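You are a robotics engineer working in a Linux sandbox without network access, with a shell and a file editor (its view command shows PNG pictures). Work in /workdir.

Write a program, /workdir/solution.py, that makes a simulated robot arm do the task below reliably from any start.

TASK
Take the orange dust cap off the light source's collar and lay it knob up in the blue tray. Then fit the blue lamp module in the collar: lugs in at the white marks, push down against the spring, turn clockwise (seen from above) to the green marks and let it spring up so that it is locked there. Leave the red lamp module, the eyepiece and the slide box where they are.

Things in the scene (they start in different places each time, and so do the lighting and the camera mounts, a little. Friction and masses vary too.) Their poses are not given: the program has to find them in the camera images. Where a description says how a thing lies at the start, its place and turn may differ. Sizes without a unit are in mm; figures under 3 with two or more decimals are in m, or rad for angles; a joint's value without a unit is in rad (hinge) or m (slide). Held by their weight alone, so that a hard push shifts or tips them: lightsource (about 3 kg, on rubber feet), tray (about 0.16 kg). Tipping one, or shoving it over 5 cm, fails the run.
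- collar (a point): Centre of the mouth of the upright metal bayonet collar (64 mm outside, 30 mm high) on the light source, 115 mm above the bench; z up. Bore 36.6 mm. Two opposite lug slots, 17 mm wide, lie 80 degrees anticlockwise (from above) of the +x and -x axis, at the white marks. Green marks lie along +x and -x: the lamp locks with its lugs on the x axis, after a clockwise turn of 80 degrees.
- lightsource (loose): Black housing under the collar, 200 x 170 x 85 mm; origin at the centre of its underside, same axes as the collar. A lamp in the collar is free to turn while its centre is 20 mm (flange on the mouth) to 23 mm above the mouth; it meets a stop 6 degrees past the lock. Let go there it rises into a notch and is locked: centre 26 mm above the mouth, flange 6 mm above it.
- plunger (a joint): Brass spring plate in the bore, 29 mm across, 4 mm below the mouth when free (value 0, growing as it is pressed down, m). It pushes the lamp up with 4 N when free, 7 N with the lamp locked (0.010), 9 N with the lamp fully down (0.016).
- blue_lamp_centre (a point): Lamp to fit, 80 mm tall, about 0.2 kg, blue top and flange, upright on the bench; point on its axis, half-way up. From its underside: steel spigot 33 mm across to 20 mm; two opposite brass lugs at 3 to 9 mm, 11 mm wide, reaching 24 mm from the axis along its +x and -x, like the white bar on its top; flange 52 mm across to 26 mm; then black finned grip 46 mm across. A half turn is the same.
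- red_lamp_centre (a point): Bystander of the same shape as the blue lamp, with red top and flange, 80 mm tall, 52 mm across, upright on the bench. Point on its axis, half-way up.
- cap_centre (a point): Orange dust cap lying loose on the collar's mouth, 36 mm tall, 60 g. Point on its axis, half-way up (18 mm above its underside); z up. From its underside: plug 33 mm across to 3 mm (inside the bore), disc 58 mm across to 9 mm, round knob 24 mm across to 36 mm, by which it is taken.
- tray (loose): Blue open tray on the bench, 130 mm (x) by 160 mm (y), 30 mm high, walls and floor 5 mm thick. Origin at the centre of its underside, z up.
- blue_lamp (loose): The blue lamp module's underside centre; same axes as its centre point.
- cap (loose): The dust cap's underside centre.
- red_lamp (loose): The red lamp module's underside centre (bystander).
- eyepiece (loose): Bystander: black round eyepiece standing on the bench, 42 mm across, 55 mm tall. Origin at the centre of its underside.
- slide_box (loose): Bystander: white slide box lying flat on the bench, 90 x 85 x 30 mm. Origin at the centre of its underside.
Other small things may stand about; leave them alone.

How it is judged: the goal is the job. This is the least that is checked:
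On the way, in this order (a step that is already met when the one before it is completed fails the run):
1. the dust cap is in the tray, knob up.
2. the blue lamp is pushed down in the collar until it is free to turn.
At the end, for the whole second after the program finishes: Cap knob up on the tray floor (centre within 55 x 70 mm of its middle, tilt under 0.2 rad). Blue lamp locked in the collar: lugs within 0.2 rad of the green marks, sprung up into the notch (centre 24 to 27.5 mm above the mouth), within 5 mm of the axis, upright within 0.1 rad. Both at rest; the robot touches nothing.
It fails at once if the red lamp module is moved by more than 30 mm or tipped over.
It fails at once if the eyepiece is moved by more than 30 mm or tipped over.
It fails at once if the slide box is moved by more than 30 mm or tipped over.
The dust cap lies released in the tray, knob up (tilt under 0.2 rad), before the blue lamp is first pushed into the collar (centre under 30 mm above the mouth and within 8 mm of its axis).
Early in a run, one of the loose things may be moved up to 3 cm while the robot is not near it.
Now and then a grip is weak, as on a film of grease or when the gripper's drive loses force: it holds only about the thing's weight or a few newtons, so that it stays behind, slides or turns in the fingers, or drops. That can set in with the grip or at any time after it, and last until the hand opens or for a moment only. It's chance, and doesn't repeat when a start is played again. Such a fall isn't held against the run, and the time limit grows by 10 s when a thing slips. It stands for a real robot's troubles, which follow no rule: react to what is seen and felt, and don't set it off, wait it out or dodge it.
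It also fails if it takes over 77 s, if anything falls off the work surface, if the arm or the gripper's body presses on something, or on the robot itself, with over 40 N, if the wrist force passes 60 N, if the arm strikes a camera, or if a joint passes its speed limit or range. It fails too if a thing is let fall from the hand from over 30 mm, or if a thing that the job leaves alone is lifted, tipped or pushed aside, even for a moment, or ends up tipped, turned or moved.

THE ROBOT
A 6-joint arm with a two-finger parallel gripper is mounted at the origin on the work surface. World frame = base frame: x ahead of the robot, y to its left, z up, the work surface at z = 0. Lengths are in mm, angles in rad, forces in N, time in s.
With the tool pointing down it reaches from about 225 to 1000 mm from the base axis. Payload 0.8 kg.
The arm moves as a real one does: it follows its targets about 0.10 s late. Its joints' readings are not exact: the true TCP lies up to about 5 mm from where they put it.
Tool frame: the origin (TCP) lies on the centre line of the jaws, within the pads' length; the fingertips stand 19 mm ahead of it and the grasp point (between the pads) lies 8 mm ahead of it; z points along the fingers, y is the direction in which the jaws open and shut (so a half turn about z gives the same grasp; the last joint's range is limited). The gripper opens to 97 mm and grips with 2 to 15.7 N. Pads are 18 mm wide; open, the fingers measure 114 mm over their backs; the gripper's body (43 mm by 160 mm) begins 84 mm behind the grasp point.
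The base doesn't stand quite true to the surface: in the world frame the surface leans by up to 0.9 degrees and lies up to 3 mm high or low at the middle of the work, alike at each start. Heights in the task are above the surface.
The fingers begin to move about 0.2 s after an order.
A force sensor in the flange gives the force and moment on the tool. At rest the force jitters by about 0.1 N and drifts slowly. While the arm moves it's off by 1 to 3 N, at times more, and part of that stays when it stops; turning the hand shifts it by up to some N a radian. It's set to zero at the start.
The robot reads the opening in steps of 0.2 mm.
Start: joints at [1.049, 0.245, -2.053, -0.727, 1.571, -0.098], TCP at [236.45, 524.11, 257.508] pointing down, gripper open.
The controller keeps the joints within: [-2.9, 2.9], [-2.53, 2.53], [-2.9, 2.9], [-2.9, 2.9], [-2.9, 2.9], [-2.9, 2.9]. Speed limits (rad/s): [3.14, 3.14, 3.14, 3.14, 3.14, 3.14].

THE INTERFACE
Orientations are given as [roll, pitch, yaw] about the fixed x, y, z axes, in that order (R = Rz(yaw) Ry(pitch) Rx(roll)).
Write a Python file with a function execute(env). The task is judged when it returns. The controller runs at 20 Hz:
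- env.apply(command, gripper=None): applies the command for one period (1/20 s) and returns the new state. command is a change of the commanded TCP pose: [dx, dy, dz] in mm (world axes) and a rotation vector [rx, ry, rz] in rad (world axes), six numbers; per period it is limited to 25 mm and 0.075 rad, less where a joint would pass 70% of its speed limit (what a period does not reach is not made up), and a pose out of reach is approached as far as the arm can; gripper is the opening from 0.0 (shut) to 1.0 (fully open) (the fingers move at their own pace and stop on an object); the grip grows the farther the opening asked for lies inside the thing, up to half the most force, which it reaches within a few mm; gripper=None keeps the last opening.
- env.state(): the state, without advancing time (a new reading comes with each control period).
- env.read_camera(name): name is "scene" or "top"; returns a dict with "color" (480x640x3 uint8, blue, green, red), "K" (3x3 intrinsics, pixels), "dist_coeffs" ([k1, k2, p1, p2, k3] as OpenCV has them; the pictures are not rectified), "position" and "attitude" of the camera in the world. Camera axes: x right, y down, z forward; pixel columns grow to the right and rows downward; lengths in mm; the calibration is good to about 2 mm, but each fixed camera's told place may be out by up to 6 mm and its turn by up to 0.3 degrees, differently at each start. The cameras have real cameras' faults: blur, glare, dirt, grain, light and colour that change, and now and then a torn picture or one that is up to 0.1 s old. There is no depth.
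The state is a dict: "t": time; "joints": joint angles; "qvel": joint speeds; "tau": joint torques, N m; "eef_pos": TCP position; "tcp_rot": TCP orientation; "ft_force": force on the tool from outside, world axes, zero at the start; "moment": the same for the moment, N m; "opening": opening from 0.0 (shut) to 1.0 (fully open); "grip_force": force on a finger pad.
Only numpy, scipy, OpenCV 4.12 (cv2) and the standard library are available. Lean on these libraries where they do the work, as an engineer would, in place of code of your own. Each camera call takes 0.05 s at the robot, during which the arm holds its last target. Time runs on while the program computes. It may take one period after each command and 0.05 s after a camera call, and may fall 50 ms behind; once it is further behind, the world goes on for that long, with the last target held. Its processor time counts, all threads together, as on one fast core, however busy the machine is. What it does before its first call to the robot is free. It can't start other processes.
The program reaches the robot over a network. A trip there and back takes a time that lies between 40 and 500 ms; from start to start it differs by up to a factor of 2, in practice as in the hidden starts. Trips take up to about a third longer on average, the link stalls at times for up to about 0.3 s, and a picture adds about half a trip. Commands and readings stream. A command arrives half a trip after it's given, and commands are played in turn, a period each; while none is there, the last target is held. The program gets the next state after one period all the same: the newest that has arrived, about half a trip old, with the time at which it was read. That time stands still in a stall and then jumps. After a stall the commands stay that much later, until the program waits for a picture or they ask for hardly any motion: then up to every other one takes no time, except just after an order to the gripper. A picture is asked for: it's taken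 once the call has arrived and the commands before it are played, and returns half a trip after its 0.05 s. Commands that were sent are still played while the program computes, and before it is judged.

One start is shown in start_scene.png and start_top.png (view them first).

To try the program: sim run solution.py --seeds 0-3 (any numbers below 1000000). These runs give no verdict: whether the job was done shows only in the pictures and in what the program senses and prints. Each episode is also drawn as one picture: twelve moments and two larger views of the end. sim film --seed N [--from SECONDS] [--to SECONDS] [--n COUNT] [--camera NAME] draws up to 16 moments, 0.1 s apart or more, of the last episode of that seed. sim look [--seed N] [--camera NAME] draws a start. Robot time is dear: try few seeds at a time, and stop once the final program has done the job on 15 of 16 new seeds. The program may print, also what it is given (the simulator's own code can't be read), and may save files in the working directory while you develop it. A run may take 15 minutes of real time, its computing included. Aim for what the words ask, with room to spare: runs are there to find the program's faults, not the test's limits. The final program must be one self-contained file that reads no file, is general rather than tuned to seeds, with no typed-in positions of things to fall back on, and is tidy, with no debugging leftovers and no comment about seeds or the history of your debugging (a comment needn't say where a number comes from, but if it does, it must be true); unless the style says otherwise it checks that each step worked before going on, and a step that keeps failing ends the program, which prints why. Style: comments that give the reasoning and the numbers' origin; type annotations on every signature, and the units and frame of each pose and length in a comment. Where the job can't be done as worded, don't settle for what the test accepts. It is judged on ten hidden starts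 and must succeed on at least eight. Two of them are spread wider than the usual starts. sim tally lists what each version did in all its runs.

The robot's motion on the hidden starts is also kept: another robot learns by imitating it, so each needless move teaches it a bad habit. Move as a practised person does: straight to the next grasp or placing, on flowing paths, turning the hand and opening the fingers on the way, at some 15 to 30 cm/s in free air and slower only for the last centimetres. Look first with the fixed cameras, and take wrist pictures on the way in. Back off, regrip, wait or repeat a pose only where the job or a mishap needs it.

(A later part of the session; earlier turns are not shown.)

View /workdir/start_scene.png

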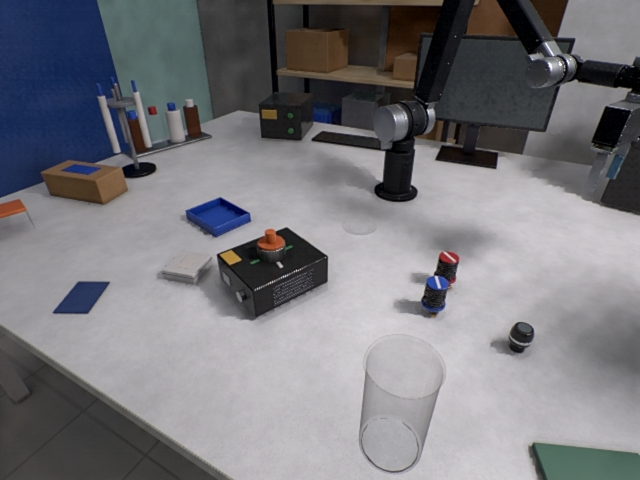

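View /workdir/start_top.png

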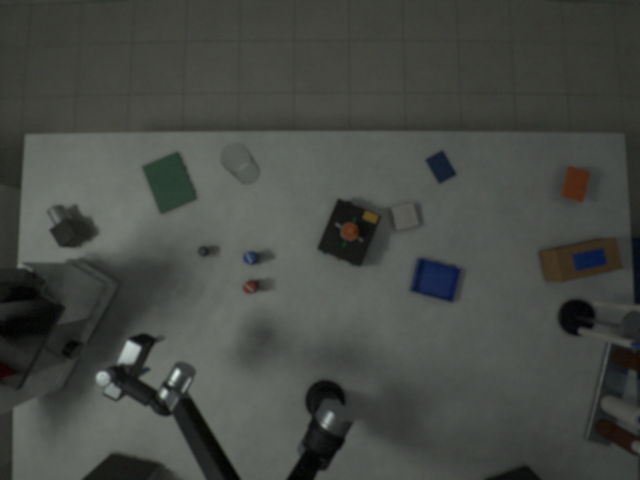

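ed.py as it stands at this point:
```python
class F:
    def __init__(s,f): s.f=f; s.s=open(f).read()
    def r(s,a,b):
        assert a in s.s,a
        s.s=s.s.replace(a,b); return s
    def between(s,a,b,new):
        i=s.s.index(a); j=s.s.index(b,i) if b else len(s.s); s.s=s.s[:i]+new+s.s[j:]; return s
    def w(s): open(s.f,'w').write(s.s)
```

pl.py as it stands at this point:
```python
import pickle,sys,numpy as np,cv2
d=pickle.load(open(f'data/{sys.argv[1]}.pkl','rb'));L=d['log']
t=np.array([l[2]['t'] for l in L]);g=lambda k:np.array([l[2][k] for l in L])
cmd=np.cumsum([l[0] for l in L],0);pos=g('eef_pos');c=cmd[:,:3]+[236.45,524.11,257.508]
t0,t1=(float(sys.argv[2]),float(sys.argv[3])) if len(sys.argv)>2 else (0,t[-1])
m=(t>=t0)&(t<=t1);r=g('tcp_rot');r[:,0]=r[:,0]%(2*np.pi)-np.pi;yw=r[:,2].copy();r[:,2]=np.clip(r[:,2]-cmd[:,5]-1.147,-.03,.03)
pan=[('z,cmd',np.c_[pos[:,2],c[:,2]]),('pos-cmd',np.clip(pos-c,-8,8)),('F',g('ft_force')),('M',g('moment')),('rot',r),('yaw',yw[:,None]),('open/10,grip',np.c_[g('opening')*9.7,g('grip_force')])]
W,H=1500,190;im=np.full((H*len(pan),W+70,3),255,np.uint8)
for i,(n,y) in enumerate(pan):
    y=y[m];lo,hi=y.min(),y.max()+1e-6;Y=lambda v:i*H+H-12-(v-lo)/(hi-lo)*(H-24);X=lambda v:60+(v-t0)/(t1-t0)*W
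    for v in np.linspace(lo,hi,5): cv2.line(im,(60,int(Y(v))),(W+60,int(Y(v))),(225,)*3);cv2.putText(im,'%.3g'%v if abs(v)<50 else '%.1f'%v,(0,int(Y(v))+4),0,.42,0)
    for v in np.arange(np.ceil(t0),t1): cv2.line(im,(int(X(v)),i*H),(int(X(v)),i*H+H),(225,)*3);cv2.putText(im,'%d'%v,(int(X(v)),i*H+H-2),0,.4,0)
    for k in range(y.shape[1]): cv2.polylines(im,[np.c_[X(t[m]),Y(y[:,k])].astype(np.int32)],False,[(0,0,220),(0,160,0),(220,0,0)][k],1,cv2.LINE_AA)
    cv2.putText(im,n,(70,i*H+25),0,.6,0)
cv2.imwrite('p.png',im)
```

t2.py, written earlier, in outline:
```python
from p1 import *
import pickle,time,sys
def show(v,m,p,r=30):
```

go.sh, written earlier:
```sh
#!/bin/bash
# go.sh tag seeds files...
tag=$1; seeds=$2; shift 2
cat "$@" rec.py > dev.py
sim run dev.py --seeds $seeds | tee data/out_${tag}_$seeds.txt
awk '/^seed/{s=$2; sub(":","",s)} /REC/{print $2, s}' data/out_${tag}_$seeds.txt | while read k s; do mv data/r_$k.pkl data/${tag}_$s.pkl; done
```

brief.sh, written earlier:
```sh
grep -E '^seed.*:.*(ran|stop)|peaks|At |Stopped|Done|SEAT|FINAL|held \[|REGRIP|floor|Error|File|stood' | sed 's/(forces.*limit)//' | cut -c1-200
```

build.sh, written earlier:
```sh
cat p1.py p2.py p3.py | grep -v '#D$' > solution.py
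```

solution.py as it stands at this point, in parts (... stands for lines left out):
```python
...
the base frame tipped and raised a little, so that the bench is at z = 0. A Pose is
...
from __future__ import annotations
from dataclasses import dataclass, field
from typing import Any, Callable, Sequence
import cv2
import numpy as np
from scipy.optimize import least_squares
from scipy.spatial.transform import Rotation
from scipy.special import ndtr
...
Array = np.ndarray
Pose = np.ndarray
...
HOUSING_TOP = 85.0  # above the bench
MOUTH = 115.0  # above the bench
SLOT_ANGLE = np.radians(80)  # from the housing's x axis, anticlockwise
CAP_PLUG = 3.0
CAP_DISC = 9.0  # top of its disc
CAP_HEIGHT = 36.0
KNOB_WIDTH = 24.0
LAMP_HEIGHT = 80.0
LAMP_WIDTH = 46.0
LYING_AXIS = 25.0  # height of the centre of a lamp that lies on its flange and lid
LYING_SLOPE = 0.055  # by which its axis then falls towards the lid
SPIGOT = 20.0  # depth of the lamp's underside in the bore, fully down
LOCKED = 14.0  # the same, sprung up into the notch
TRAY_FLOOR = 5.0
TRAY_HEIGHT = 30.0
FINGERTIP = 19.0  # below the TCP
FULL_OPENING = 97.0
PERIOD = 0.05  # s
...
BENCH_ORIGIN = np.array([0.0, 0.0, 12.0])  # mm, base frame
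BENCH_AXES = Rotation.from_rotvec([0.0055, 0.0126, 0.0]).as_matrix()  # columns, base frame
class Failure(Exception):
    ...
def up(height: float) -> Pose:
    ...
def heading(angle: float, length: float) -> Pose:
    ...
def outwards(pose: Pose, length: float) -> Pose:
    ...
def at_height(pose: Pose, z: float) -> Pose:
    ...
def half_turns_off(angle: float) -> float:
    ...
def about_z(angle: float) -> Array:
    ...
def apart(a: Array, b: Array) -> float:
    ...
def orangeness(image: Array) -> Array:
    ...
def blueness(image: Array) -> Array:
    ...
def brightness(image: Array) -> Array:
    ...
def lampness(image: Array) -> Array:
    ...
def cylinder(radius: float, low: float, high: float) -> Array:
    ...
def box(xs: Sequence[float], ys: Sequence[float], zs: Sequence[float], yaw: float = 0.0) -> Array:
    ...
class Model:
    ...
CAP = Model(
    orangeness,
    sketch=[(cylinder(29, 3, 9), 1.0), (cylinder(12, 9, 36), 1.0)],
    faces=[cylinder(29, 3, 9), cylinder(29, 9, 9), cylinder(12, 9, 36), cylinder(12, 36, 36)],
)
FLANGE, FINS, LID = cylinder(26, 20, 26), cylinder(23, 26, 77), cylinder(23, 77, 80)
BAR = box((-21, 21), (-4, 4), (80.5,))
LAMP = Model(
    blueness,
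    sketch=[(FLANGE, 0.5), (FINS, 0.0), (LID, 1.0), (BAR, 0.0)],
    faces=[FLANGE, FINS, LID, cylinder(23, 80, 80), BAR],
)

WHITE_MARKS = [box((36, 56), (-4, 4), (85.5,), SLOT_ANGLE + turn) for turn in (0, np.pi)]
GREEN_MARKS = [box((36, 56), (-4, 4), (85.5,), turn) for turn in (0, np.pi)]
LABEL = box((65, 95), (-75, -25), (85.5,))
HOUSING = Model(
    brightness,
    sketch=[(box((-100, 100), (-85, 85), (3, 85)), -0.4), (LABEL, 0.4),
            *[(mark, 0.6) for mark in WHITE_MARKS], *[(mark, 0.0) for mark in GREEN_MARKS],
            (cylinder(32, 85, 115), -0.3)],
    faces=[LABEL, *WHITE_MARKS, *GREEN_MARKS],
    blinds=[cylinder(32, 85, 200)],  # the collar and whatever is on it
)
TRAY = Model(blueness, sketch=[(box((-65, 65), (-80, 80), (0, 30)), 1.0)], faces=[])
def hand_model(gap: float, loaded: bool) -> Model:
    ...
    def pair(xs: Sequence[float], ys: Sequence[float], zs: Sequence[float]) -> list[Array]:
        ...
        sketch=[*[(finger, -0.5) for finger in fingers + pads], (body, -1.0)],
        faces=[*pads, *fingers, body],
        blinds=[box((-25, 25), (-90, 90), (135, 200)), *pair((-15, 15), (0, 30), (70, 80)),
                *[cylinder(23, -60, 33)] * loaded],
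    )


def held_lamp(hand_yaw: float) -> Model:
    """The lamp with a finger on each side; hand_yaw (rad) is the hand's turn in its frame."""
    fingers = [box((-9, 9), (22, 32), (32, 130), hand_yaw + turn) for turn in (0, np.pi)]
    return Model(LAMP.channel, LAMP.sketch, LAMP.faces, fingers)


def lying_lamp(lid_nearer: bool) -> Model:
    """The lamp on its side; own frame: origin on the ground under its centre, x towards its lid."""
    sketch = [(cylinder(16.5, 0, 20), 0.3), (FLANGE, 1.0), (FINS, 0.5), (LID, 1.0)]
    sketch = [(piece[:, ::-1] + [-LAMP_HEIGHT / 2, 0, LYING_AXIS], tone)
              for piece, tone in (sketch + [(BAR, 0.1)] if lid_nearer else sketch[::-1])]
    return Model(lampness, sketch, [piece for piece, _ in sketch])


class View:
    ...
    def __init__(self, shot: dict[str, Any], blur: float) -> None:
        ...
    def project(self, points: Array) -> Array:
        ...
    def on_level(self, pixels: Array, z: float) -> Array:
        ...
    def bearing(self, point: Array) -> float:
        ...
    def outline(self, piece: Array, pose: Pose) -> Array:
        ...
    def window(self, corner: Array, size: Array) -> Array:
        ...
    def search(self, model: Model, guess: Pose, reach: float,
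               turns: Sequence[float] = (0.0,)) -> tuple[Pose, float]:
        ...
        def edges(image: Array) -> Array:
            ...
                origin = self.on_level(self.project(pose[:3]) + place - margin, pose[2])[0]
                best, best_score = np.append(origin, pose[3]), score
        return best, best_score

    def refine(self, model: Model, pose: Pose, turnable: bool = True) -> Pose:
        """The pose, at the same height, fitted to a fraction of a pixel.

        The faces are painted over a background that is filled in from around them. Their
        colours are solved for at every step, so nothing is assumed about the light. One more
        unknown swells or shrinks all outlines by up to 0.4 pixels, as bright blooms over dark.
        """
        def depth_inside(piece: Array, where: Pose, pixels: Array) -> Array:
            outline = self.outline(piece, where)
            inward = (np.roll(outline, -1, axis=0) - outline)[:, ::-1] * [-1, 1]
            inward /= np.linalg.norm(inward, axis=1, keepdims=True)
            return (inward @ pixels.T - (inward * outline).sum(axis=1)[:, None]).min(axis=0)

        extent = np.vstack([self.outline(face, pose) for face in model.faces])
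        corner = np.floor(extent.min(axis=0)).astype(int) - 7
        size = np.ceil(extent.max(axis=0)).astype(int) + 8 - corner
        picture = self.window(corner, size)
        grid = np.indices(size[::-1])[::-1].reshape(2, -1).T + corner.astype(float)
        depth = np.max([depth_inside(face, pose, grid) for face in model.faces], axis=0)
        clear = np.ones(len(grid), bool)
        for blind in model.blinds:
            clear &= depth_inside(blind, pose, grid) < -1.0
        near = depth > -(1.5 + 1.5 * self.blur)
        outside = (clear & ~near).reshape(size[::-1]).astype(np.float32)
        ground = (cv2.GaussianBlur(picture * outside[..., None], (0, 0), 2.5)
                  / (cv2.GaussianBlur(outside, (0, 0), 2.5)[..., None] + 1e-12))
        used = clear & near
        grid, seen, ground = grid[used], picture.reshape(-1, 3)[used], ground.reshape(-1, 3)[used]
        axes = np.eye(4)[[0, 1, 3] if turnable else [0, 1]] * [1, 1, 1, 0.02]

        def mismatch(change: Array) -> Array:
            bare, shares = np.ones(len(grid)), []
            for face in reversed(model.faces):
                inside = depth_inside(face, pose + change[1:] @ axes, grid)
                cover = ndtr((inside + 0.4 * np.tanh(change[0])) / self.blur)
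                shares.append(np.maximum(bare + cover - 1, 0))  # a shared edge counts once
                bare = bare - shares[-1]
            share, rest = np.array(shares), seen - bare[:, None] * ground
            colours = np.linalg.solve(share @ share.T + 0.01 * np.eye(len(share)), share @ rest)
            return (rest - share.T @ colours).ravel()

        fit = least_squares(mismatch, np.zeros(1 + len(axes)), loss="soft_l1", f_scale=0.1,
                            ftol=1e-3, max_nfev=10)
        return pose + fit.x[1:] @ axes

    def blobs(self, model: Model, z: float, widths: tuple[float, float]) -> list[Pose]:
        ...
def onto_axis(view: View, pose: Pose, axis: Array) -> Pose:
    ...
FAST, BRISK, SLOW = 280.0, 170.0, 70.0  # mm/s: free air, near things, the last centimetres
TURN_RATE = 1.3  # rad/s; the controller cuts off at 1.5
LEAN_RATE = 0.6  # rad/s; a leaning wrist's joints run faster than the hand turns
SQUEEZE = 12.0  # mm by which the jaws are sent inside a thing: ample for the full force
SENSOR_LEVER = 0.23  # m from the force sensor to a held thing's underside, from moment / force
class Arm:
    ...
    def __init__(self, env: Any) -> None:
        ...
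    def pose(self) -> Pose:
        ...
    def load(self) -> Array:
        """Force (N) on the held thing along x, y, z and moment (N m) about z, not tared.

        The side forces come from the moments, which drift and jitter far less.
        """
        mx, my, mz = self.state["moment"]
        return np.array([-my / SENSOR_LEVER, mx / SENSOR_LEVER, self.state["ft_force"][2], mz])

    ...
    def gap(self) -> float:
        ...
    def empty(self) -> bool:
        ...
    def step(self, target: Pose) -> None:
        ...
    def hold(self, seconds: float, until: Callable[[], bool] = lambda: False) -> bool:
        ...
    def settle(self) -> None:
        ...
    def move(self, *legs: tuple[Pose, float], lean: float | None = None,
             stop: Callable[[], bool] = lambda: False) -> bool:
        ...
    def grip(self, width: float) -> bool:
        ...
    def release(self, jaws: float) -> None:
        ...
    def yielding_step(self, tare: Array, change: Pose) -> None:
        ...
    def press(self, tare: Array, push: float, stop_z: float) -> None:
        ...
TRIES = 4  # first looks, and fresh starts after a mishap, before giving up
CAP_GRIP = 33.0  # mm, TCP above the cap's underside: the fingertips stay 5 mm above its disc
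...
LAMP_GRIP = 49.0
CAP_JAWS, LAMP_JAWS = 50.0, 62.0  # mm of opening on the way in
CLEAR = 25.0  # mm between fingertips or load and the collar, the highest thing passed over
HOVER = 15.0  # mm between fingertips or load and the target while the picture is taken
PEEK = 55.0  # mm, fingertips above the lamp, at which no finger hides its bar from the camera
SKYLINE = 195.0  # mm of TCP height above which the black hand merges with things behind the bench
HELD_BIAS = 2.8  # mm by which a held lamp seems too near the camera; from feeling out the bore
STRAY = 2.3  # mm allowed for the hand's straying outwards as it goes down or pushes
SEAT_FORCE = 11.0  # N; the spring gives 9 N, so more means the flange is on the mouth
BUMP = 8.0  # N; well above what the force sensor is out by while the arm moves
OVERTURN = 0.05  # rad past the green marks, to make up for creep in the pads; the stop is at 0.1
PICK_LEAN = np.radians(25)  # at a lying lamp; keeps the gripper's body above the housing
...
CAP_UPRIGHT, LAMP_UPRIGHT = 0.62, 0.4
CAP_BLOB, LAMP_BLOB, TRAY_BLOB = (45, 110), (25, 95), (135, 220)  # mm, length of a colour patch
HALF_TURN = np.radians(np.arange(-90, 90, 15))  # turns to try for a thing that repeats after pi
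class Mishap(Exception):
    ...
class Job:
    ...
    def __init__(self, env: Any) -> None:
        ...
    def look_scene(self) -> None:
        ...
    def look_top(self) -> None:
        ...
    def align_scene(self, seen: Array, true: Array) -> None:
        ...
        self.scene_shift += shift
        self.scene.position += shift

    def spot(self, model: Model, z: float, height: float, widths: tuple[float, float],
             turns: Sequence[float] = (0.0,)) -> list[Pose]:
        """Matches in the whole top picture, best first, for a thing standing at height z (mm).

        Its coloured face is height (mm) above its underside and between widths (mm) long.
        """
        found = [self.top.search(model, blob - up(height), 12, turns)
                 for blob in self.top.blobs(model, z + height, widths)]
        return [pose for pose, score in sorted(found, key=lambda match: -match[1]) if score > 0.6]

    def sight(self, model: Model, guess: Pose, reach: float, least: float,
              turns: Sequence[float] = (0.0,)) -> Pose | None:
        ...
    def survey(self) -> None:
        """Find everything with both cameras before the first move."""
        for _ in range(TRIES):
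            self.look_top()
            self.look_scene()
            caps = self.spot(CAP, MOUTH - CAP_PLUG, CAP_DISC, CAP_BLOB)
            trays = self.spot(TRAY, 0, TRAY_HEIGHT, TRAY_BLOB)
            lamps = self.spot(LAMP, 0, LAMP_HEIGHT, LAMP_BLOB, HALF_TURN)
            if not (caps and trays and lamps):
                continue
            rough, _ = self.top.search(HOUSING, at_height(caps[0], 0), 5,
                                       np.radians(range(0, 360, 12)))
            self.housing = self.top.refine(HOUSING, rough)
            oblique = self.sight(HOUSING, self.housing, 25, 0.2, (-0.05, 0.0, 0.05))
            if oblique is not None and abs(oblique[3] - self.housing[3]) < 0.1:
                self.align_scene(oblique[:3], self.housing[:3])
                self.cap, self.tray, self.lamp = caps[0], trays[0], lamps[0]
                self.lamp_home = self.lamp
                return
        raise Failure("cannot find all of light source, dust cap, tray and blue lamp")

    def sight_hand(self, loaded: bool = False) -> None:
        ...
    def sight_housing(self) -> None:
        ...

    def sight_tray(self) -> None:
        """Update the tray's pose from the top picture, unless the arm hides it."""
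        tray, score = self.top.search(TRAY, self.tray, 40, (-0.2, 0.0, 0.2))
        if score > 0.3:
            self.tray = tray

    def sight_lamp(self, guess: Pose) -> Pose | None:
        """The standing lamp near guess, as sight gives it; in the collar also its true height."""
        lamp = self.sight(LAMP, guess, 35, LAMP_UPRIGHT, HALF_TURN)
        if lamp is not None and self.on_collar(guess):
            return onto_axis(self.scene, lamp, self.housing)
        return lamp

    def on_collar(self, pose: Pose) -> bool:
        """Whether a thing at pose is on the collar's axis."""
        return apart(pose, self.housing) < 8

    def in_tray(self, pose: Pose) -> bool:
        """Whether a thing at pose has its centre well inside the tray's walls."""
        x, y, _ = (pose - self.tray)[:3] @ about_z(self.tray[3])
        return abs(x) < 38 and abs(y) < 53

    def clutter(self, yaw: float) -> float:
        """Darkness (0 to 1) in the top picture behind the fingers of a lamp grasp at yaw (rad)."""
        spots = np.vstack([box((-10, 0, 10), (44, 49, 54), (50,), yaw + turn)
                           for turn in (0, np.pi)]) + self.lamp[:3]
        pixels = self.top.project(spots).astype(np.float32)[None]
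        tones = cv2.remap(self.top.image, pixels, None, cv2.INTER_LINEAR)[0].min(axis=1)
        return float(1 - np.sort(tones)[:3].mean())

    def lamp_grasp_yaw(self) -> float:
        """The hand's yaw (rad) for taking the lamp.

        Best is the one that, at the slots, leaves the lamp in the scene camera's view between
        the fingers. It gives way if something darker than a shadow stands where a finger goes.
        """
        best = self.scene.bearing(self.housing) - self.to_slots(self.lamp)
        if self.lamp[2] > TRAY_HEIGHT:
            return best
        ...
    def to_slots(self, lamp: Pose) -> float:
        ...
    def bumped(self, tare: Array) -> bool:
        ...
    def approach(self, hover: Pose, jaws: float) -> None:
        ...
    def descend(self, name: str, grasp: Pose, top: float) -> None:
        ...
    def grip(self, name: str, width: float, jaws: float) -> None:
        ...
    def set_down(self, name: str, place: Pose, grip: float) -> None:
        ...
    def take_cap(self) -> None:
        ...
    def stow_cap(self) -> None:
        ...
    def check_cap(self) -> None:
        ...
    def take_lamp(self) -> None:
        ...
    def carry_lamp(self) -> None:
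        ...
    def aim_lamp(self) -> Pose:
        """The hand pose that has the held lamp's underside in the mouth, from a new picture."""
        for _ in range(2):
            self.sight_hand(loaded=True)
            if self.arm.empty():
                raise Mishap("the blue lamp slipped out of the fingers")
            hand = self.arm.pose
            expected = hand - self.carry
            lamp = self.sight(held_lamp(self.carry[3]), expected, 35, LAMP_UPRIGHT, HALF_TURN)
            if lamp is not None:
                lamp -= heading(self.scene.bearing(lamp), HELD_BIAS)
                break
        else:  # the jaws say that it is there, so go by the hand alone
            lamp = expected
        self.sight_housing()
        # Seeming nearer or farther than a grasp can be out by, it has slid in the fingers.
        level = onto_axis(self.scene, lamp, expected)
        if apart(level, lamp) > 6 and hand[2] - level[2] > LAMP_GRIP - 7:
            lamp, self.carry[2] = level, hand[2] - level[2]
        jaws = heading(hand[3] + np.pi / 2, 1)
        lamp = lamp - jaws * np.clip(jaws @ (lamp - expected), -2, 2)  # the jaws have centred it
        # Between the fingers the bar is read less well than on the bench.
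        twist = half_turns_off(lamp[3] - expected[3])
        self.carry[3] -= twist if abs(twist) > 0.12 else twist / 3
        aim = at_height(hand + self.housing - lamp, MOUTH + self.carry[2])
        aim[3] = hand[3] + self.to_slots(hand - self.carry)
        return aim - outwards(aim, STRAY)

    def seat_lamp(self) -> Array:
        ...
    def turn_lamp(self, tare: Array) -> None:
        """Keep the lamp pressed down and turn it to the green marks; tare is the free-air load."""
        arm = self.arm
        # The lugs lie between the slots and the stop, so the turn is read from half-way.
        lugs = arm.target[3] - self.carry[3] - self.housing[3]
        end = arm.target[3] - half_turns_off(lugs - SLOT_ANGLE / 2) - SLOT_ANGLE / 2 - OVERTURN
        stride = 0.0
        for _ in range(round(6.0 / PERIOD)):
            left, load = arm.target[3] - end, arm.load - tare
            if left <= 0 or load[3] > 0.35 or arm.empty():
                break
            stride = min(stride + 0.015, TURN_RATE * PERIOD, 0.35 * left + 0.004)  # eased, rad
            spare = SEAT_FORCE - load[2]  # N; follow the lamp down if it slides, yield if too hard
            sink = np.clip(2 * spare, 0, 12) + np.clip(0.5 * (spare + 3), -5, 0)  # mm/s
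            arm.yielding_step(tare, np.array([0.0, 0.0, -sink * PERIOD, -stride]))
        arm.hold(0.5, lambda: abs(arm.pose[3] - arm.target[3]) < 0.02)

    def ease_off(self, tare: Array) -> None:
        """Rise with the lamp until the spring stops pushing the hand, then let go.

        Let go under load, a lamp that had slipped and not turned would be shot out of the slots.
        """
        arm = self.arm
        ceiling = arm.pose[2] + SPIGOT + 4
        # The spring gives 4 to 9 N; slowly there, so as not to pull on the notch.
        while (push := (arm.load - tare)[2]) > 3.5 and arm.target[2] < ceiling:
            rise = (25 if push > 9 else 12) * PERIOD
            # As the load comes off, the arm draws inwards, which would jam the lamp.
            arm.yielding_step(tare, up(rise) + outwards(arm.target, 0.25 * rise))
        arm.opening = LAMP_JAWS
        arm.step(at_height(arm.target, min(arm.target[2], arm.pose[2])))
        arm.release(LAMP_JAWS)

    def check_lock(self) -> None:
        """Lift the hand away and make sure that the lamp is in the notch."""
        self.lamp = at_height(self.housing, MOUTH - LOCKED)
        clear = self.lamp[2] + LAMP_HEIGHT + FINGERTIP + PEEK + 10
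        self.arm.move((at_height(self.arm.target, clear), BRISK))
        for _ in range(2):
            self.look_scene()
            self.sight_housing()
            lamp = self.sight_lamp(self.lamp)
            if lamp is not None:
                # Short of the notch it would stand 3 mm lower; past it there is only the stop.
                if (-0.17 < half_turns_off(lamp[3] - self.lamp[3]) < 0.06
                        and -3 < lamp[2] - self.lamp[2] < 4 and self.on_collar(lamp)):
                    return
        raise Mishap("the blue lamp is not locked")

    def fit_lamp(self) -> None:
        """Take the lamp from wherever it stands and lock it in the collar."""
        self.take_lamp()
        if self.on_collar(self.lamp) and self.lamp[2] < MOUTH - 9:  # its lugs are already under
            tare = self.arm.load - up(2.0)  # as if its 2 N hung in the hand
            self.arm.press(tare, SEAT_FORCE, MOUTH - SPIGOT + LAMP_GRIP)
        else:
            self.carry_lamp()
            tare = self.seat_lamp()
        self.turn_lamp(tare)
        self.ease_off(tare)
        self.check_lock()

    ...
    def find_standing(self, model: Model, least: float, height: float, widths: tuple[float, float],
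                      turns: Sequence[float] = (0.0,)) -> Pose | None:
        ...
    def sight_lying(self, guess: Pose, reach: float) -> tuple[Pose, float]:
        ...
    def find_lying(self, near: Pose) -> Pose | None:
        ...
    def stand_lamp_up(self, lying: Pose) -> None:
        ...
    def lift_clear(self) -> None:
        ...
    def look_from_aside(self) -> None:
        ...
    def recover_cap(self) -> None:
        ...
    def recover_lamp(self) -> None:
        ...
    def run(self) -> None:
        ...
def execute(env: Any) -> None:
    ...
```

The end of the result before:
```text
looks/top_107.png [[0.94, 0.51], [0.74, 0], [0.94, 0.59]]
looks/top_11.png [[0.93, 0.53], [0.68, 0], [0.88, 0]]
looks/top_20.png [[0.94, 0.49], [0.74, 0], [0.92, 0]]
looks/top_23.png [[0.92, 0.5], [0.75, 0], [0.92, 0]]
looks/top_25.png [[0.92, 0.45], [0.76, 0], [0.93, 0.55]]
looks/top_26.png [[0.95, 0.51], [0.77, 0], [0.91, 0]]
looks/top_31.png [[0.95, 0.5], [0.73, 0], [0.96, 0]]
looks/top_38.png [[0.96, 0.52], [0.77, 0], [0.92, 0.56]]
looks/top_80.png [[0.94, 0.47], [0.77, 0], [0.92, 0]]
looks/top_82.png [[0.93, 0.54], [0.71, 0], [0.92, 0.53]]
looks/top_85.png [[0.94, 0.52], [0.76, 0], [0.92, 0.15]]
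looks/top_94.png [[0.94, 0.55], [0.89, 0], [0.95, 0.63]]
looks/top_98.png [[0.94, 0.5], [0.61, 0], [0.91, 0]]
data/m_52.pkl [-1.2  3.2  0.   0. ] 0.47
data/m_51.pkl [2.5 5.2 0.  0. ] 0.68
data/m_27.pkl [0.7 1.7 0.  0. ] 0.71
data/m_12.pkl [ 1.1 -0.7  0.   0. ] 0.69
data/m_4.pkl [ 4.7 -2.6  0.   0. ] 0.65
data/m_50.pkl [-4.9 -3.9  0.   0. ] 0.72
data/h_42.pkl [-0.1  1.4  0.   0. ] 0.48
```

```bash
cd /workdir; python3 - <<'E'
from ed import F
f=F('p3.py')
f.r("turns: Sequence[float] = (0.0,)) -> list[Pose]:","turns: Sequence[float] = (0.0,), least: float = 0.65) -> list[Pose]:").r("if score > 0.6]","if score > least]")
f.r("and between widths (mm) long.\n","and between widths (mm) long.\n        Each patch is tried at turns (rad) and must score over least.\n")
f.r("TRAY_HEIGHT, TRAY_BLOB)","TRAY_HEIGHT, TRAY_BLOB, (-0.1, 0.0, 0.1), least=0.4)").w()
E
bash build.sh; awk 'length>100{print FILENAME": "FNR}' solution.py
./go.sh n 50,98 p1.py p2.py p3.py f0.py | bash brief.sh; python3 pl.py n_50 11 22.5
echo "FAULT=(24,9,14,3)" > f.py; ./go.sh o 53 p1.py p2.py p3.py f.py | bash brief.sh
echo "FAULT=(46,88,150,4)" > f.py; ./go.sh o 52 p1.py p2.py p3.py f.py | bash brief.sh
```

View /workdir/p.png

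```text
seed 50: ran (23.8 s, 0.4 s of it while the program computed)
  peaks : {'wrist_N': 15.92, 'joint_speed': 0.42}
    floor 8.2 [ 1.21 -0.34  0.76 -0.  ] [ 0.19  0.78  6.76 -0.01]
    held [-3.    0.94  0.  ] -0.029583036674314833
    SEAT 18.4083 [-2.82  0.55 16.3   0.04] [  1.67  -1.32 -19.45]
    FINAL 22.4 [-1.35  1.45 -1.66 -0.07]
    Done: the cap is in the tray and the lamp is locked.
seed 98: stopped at 77.00 s: out of time (77.0 s, 0.94 s of it while the program computed)
  peaks : {'wrist_N': 19.08, 'joint_speed': 0.42}
    floor 7.7083 [ 1.37 -0.36  1.09 -0.  ] [ 0.25  1.77  8.44 -0.01]
    held [-11.87   1.53   0.  ] 1.0985476544929282
    SEAT 18.9167 [-1.01 -0.48 16.95 -0.35] [ 4.54 -2.95  2.84]
    held [10.89 -0.2  -0.  ] 0.06259223596238428
    SEAT 21.625 [-1.23 -1.25 18.29 -0.04] [ 3.52 -2.75 -5.9 ]
    held [-7.24 -0.82  0.  ] -0.018818850566990397
    SEAT 24.2 [-1.45 -0.08 18.86  0.06] [ 5.64 -3.45 -0.05]
    floor 27.9583 [0.8  1.31 0.59 0.  ] [-0.33 -1.28  9.4   0.05]
    At 28.0 s: the blue lamp would not go in as it was held.
    held [-8.9   1.19 -0.  ] 1.145051595936493
    SEAT 37.25 [-1.   -0.45 18.62 -0.33] [ 3.83 -2.42  1.09]
    held [ 4.66  1.11 -0.  ] -0.06424293020592131
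    SEAT 39.8167 [-0.99  0.43 19.17  0.01] [ 3.91 -2.97 -0.63]
    held [ 4.23 -1.13 -0.  ] -0.016291873609330487
    SEAT 42.2417 [-1.4  -0.86 18.58  0.07] [ 5.2  -3.42  0.21]
    floor 45.875 [0.68 1.35 1.76 0.  ] [-0.65 -0.83  6.65  0.01]
    At 45.9 s: the blue lamp would not go in as it was held.
    held [-12.14   0.56   0.  ] 1.0198416165624151
    SEAT 55.475 [-1.18  0.15 17.67 -0.31] [ 3.49 -2.24  2.13]
    held [ 5.88  0.13 -0.  ] -0.11100709609659964
    SEAT 57.9667 [-1.11 -0.29 17.94  0.01] [ 5.08 -3.01  0.47]
    held [ 5.63 -1.63  0.  ] -0.015454724356707583
    SEAT 60.4333 [-1.91  0.95 20.59  0.04] [ 5.3  -3.22  1.06]
    floor 64.0833 [1.75 1.41 4.63 0.  ] [-1.06 -1.08  8.99  0.01]
    At 64.1 s: the blue lamp would not go in as it was held.
    held [-3.88  2.16  0.  ] 1.1127265612707742
    SEAT 73.8 [-2.7  -2.5  17.05 -0.3 ] [ 1.1  -2.88 -4.13]
    held [-3.46  1.7   0.  ] -0.07919086506997863
    SEAT 76.3167 [-1.42 -0.03 17.94  0.02] [ 2.59 -2.62 -6.28]
seed 53: ran (29.24 s, 0.42 s of it while the program computed)
  peaks : {'wrist_N': 17.96, 'joint_speed': 0.42}
    At 5.1 s: the dust cap slipped out of the fingers.
    floor 14.275 [ 1.28 -0.39  0.32 -0.  ] [-3.41  2.25 12.14 -0.04]
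    held [1.14 1.09 0.  ] 0.04085131380368767
    SEAT 24.0417 [-3.26 -0.08 18.02 -0.01] [  2.43  -0.15 -18.78]
    FINAL 27.8417 [ 0.01  0.07 -0.77 -0.02]
    Done: the cap is in the tray and the lamp is locked.
seed 52: ran (24.7 s, 0.37 s of it while the program computed)
  peaks : {'wrist_N': 19.48, 'joint_speed': 0.54}
    floor 8.2833 [ 1.19 -0.45  0.35 -0.  ] [-0.19  2.31 10.4  -0.02]
    held [-1.19  0.66  0.  ] 0.014431393722844632
    SEAT 19.1583 [-1.71 -0.14 14.58 -0.01] [  1.93  -1.1  -26.4 ]
    FINAL 23.2833 [-0.25  0.38 -2.03 -0.03]
    Done: the cap is in the tray and the lamp is locked.
```

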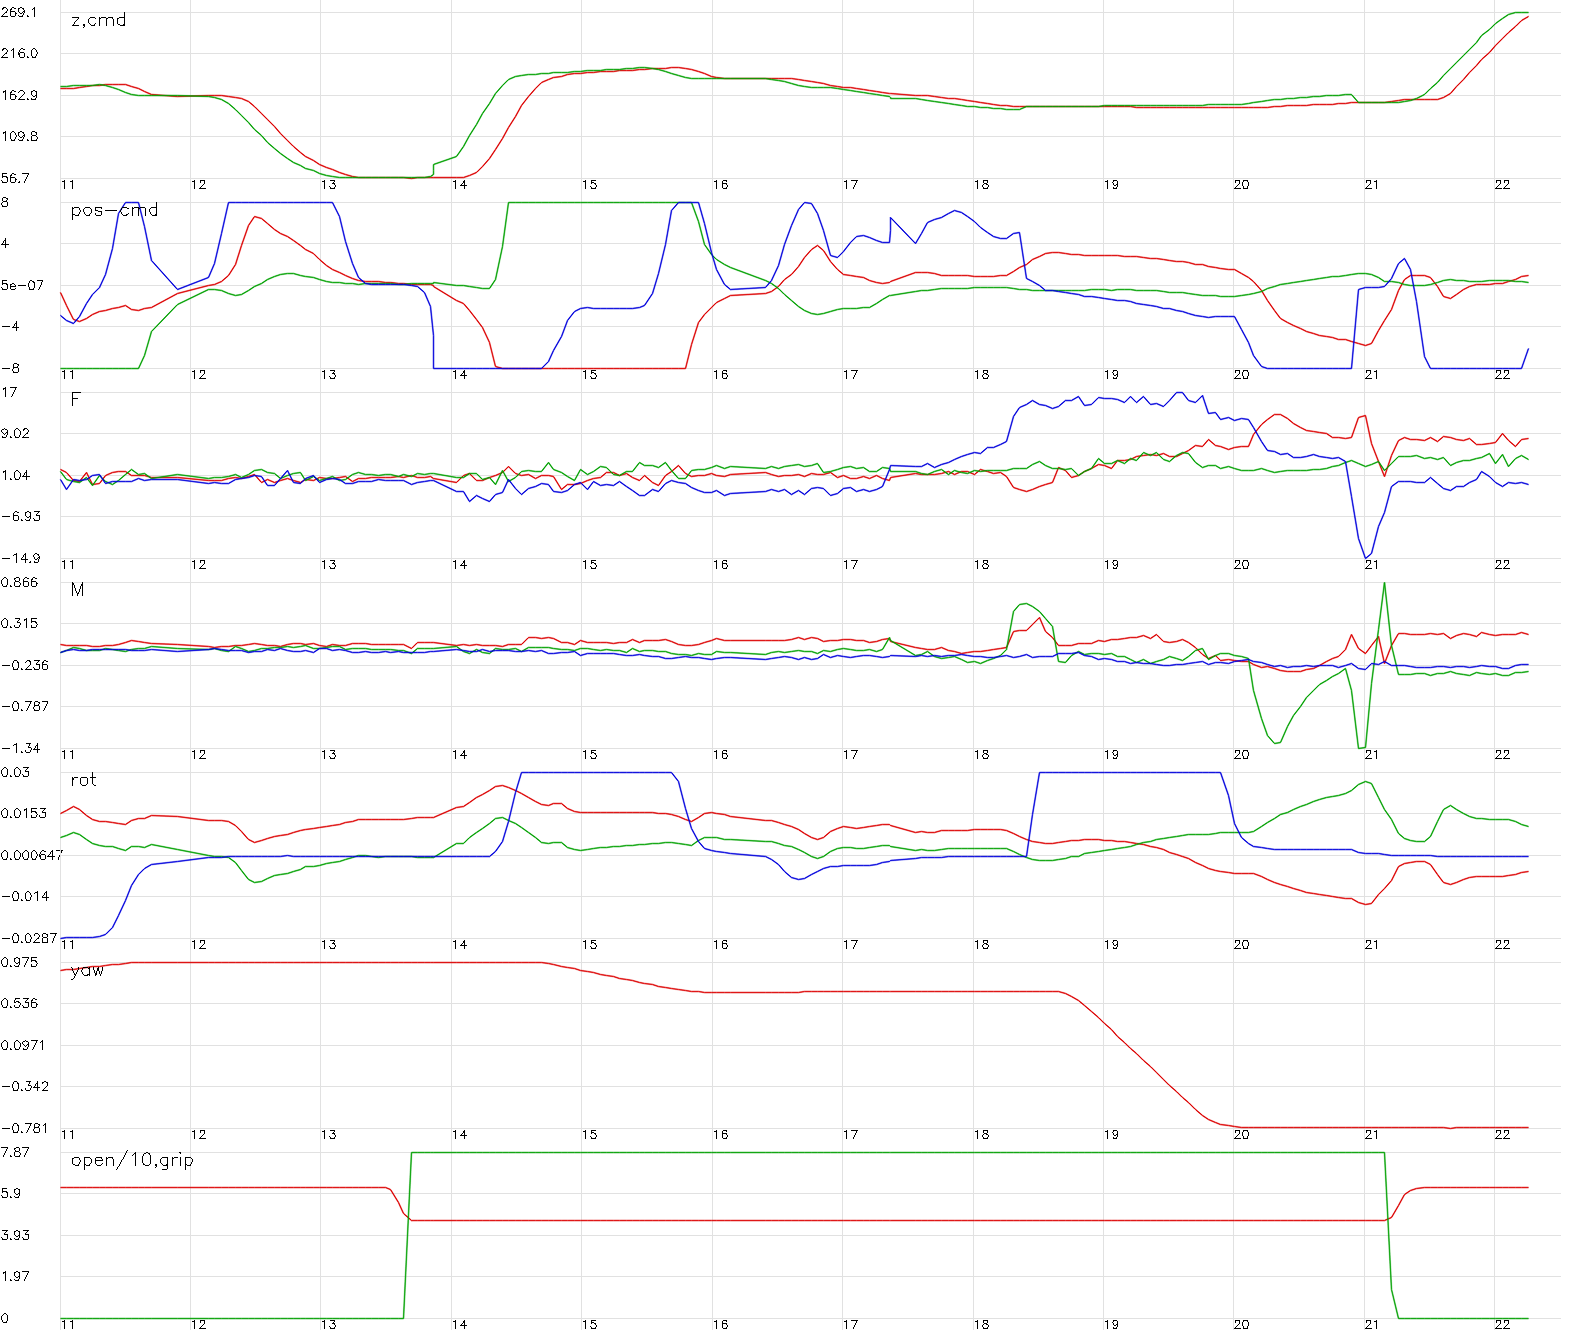

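```bash
cd /workdir; sed -n '/seed 98/,$p' data/out_n_50,98.txt | head -42; cat > t15.py <<'E'
from t2 import *
S=[i for i in pickle.load(open('data/n_98.pkl','rb'))['im'] if i[0]=='scene']
for j in (2,3,4,5,7,8,9,10):
    n,c,s,k=S[j];v=View(c,.5);g=np.append((s['eef_pos']-BENCH_ORIGIN)@BENCH_AXES,s['tcp_rot'][2])
    show(v,Model(0,0,[box((-1,1),(-1,1),(-25 if s['opening']<.5 else -100,))]),g,40)
cv2.imwrite('a.png',np.vstack([np.hstack(ims[i:i+4]) for i in range(0,len(ims),4)]))
E
python3 t15.py
```

View /workdir/a.png

```text
seed 98: stopped at 77.00 s: out of time (77.0 s, 0.94 s of it while the program computed)
  peaks (forces smoothed over 0.04 s; joint_speed as a share of its limit): {'wrist_N': 19.08, 'joint_speed': 0.42}
  printed:
      spot [0.47, 0.5, 0.94]
      spot [0.61]
      spot [0.9]
      sight housing 0.58
    survey [504.56  -0.89   0.     6.11] [ 507.75 -362.73    0.      2.97] [360.95 377.75   0.     1.1 ] [-1.92  1.89  0.    0.01]
      sight hand 0.77
    shift 3.2083 [ 1.9  -2.39 -1.07]
      sight housing 0.58
    housing [ 1.39 -0.02  0.    0.01]
      sight cap 0.87
    tray 0.68 [  0.57 -19.     0.     0.  ]
    floor 7.7083 [ 1.37 -0.36  1.09 -0.  ] [ 0.25  1.77  8.44 -0.01]
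    toplamp 0.92 [ 0.12 -3.68  0.    0.  ]
      clutter [0.24 0.3  0.31 0.31 0.3  0.29 0.26 0.19 0.1 ]
    tray 0.53 [0. 0. 0. 0.]
    cap check 0.95 [3.63 3.83 5.   0.  ]
      sight hand 0.72
    shift 12.25 [ 2.1  -0.03 -1.49]
      sight lamp 0.88
    lamp [363.16 379.71   0.     0.96] [ 2.18  4.32  0.   -0.03]
      sight hand 0.73
    shift 16.7417 [ 2.69 -2.29 -0.27]
      sight held 0.65
      sight housing 0.57
    housing [-0.27 -0.65  0.    0.  ]
    held [-11.87   1.53   0.  ] 1.0985476544929282
    aim [ -2.61  -0.66 -21.78  -1.1 ]
    SEAT 18.9167 [-1.01 -0.48 16.95 -0.35] [ 4.54 -2.95  2.84]
      sight hand 0.53
    shift 19.925 [ 3.51 -2.43 -1.79]
      sight held 0.65
      sight housing 0.59
    housing [ 2.83  1.14  0.   -0.  ]
    held [10.89 -0.2  -0.  ] 0.06259223596238428
    aim [  0.5    0.11 -11.52  -0.08]
    SEAT 21.625 [-1.23 -1.25 18.29 -0.04] [ 3.52 -2.75 -5.9 ]
      sight hand 0.51
    shift 22.6833 [ 3.42 -2.05 -2.01]
      sight held 0.63
```

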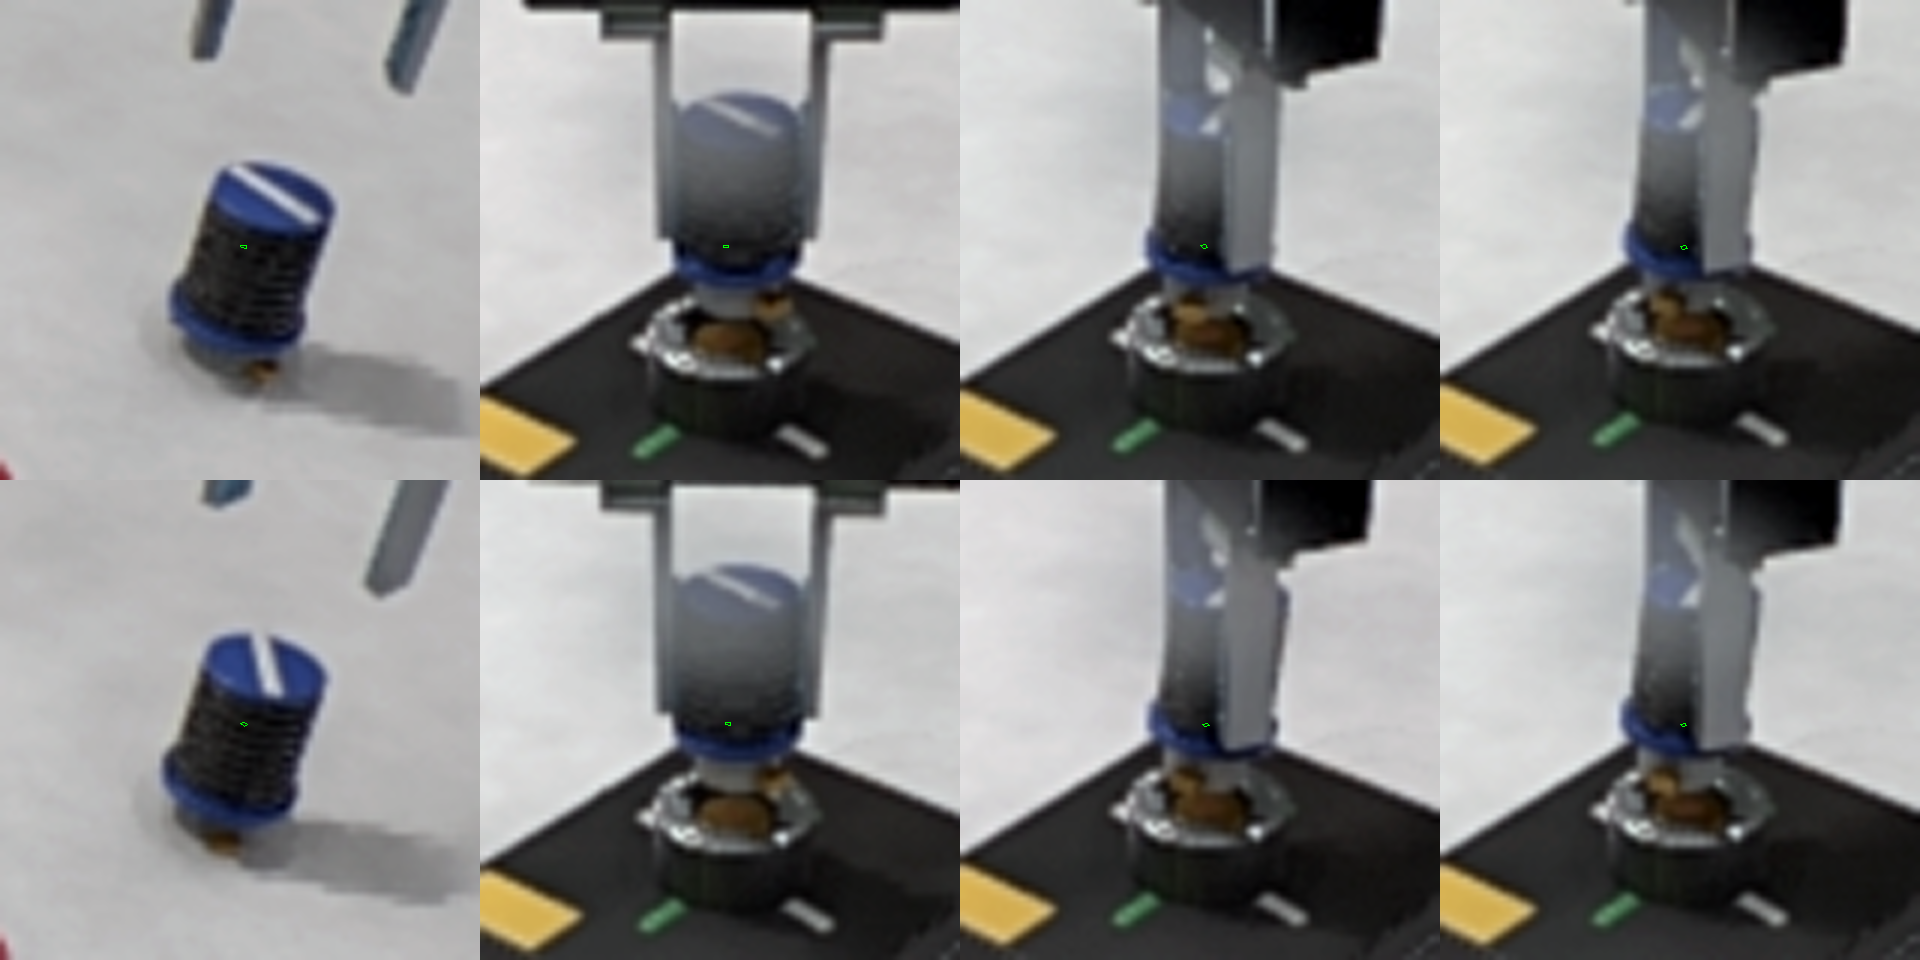

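```bash
cd /workdir; cp solution.py sol_old.py; python3 - <<'E'
from ed import F
f=F('p1.py')
f.r("        axes = np.eye(4)","        shading = np.vstack([np.ones(len(grid)), (grid - grid.mean(axis=0)).T / 10])\n        axes = np.eye(4)")
f.r("share, rest = np.array(shares), seen","share, rest = np.vstack([s * shading for s in shares]), seen")
f.between("        The faces are painted over",'        """',"""        The faces are painted over a background that is filled in from around them. Their
        colours, each with an even shading for shadow and haze, are solved for at every step.
        One more unknown swells or shrinks all outlines by up to 0.4 pixels, for bloom.
""")
f.r("\nWHITE_MARKS =","""# Haze and shadow take the blue out of the lid long before they hide the bar's brightness.
LAMP_BAR = Model(brightness, sketch=[(FINS, -0.5), (LID, -0.5), (BAR, 0.5)], faces=[])

WHITE_MARKS =""")
f.between("def held_lamp(","def lying_lamp",'''def held_lamp(hand_yaw: float) -> Model:
    """The lamp with a finger on each side; hand_yaw (rad) is the hand's turn in its frame."""
    fingers = [box((-9, 9), (22, 32), (32, 130), hand_yaw + turn) for turn in (0, np.pi)]
    return Model(LAMP.channel, LAMP.sketch, LAMP.faces, fingers)


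''')
f.w()
f=F('p3.py')
f.between("    def sight_lamp(","    def on_collar",'''    def sight_lamp(self, guess: Pose) -> Pose | None:
        """The standing lamp's fine pose near guess, or None; in the collar with its true height."""
        lamp, score = self.scene.search(LAMP, guess, 35, HALF_TURN)
        if score < LAMP_UPRIGHT:
            return None
        lamp[3] = self.scene.search(LAMP_BAR, lamp, 2, HALF_TURN)[0][3]
        lamp = self.scene.refine(LAMP, lamp)
        return onto_axis(self.scene, lamp, self.housing) if self.on_collar(guess) else lamp

    def sight_held_lamp(self, expected: Pose) -> Pose | None:
        """The held lamp's fine pose at the expected height, or None.

        It is taken to have slid or turned in the fingers only if that fits clearly better.
        """
        model = held_lamp(self.carry[3])
        lamp, score = self.scene.search(model, expected, 2)
        slid, slid_score = self.scene.search(model, expected, 35, HALF_TURN)
        if slid_score > score + 0.15:
            lamp, score = np.append(slid[:3], expected[3]), slid_score
        if score < LAMP_UPRIGHT:
            return None
        turned, turned_score = self.scene.search(LAMP_BAR, lamp, 2, HALF_TURN)
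        if turned_score > self.scene.search(LAMP_BAR, lamp, 2)[1] + 0.05:
            lamp[3] = turned[3]
        model = held_lamp(self.carry[3] + expected[3] - lamp[3])
        return self.scene.refine(model, lamp) - heading(self.scene.bearing(lamp), HELD_BIAS)

''')
f.r("self.sight(held_lamp(self.carry[3]), expected, 35, LAMP_UPRIGHT, HALF_TURN)","self.sight_held_lamp(expected)").r("                lamp -= heading(self.scene.bearing(lamp), HELD_BIAS)\n","")
f.r("left <= 0 or load[3] > 0.35 or","left <= 0 or")
f.between("    def ease_off(","    def check_lock",'''    def ease_off(self, tare: Array) -> None:
        """Let the spring lift lamp and hand, and let go as the lamp comes up into the notch.

        The fingers are told 2.5 mm into the 6 mm, as they answer late; else the hand would tug.
        """
        arm = self.arm
        start = arm.pose[2]
        while arm.pose[2] < start + 2.5 and arm.target[2] < start + 15:
            rise = (25 if (arm.load - tare)[2] > 9 else 12) * PERIOD  # mm; slow once it lifts
            # As the load comes off, the arm draws inwards, which would jam the lamp.
            arm.yielding_step(tare, up(rise) + outwards(arm.target, 0.25 * rise))
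        arm.release(LAMP_JAWS)

''')
f.w()
f=F('p2.py')
f.r("Force (N) on the held thing along x, y, z and moment (N m) about z, not tared.","Force (N) on the held thing along x, y and z, not tared.").r("mx, my, mz =","mx, my, _ =").r('["ft_force"][2], mz])','["ft_force"][2]])').w()
F('p3.py').r("self.arm.load - up(2.0)","self.arm.load - [0.0, 0.0, 2.0]").w()
E
bash build.sh
cat > t16.py <<'E'
import solution as N, sol_old as O, pickle, numpy as np, glob, time
from solution import *
np.set_printoptions(precision=2,suppress=True,linewidth=220)
rng=np.random.default_rng(0)
def haze(c,p):
    c=dict(c);im=c['color'].astype(np.float32);y,x=np.indices((480,640));p=p+rng.uniform(-18,18,2)
    a=(.6*np.exp(-(((x-p[0])**2+(y-p[1])**2)/18**2)**1.5))[...,None];c['color']=(im*(1-a)+a*np.median(im[160:360,160:480],(0,1))).astype(np.uint8);return c
err={0:[],1:[]}
for f in sorted(glob.glob('data/[kmn]_*.pkl')):
    I=pickle.load(open(f,'rb'))['im'];S=[i for i in I if i[0]=='scene'];H=[i for i in S if abs(i[2]['opening']*97-46)<2][0];row=[]
    class E:
        def state(s): return s.st
        def read_camera(s,n): return I[0][1] if n=='top' else s.c
    if 'm_27' in f: continue
    e=E();e.st=I[0][2];e.c=S[0][1];j=N.Job(e);j.survey();h0=j.housing
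    e.st=H[2];g=N.Arm(e).pose;tw=g[3]-(h0[3]+SLOT_ANGLE)
    pics=[H[1]]+[haze(H[1],j.scene.project(g[:3]+[0,0,dz])[0]) for dz in (20,0,20,-95,70)]
    for m,M in enumerate((O,N)):
        R=[]
        for c in pics:
            e.c=c;k=M.Job(e);k.scene_shift=j.scene_shift.copy();k.housing=h0;k.arm.settle=lambda:0;t=time.time();k.sight_hand(True);k.sight_housing();k.carry=np.array([0,0,49.8,tw]);ex=g-k.carry
            if M is N: l=k.sight_held_lamp(ex)
            else:
                l=k.sight(M.held_lamp(tw),ex,35,.4,HALF_TURN);l=l if l is None else l-heading(k.scene.bearing(l),2.8)
            if l is None: l=ex;print('none')
            A=about_z(k.scene.bearing(g));R.append([*((l-ex)[:3]@A)[:2],half_turns_off((l-ex)[3]),*((k.housing-ex)[:3]@A)[:2],k.housing[3]-h0[3]])
        R=np.array(R);row.append(R[0]);err[m]+=list(R[1:]-R[0])
    print(f,*row,'%.2f'%(time.time()-t))
for m in err: print('haze err rms',np.sqrt(np.mean(np.square(err[m]),0)),'max',np.abs(err[m]).max(0))
E
OMP_NUM_THREADS=1 python3 t16.py
```

```text
data/k_1.pkl [-0.02  0.06  0.03  1.06 -2.06  0.01] [ 2.16  0.43  0.02  0.84 -2.5   0.01] 0.14
data/k_12.pkl [-0.47  0.84  0.05 -0.39 -1.17  0.03] [-0.32  1.05  0.04  0.25 -0.82  0.02] 0.10
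data/k_24.pkl [-1.98  0.93  0.03 -1.13 -2.09  0.01] [-1.53  1.29  0.04 -1.24 -2.    0.02] 0.11
data/k_27.pkl [-3.38  1.09 -0.04 -0.87 -1.23  0.03] [-2.77  0.95 -0.04 -0.76 -1.01  0.03] 0.11
data/k_35.pkl [ 0.01  0.46  0.07  0.43 -0.65  0.02] [-0.74  0.65  0.02  0.75  0.09  0.02] 0.10
data/k_4.pkl [ 2.1   1.48  0.02 -0.38 -2.06  0.03] [ 2.29  1.4   0.02 -0.23 -2.2   0.03] 0.12
data/m_12.pkl [-0.82  0.72  0.05 -0.54 -1.2   0.03] [-0.67  0.9   0.04  0.14 -0.84  0.02] 0.10
data/m_4.pkl [ 1.48  1.07  0.02 -0.65 -1.84  0.03] [ 1.77  1.1   0.01 -0.59 -2.01  0.03] 0.12
data/m_50.pkl [-0.99  0.28  0.    0.3  -0.33  0.02] [-0.31  0.67 -0.01  1.83  0.97  0.01] 0.11
data/m_51.pkl [ 0.39  0.17  0.01 -0.74 -1.84  0.01] [ 0.27  0.88 -0.   -1.29 -2.82 -0.02] 0.12
data/m_52.pkl [-0.58  0.66  0.03 -0.48 -2.46  0.02] [-0.78  1.26  0.04  0.   -1.95  0.02] 0.10
data/n_50.pkl [-1.59  0.5  -0.01 -0.29 -1.17  0.02] [-0.73  0.72 -0.02  1.25  0.01  0.01] 0.11
data/n_98.pkl [-12.13   1.68   0.55  -0.45  -1.8    0.02] [-0.54  1.29  0.04  0.39 -1.3   0.02] 0.09
haze err rms [2.   0.48 0.39 0.48 0.13 0.  ] max [11.18  1.48  1.53  1.4   0.66  0.01]
haze err rms [0.43 0.23 0.03 0.36 0.15 0.  ] max [1.51 0.75 0.15 1.12 0.42 0.01]
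```

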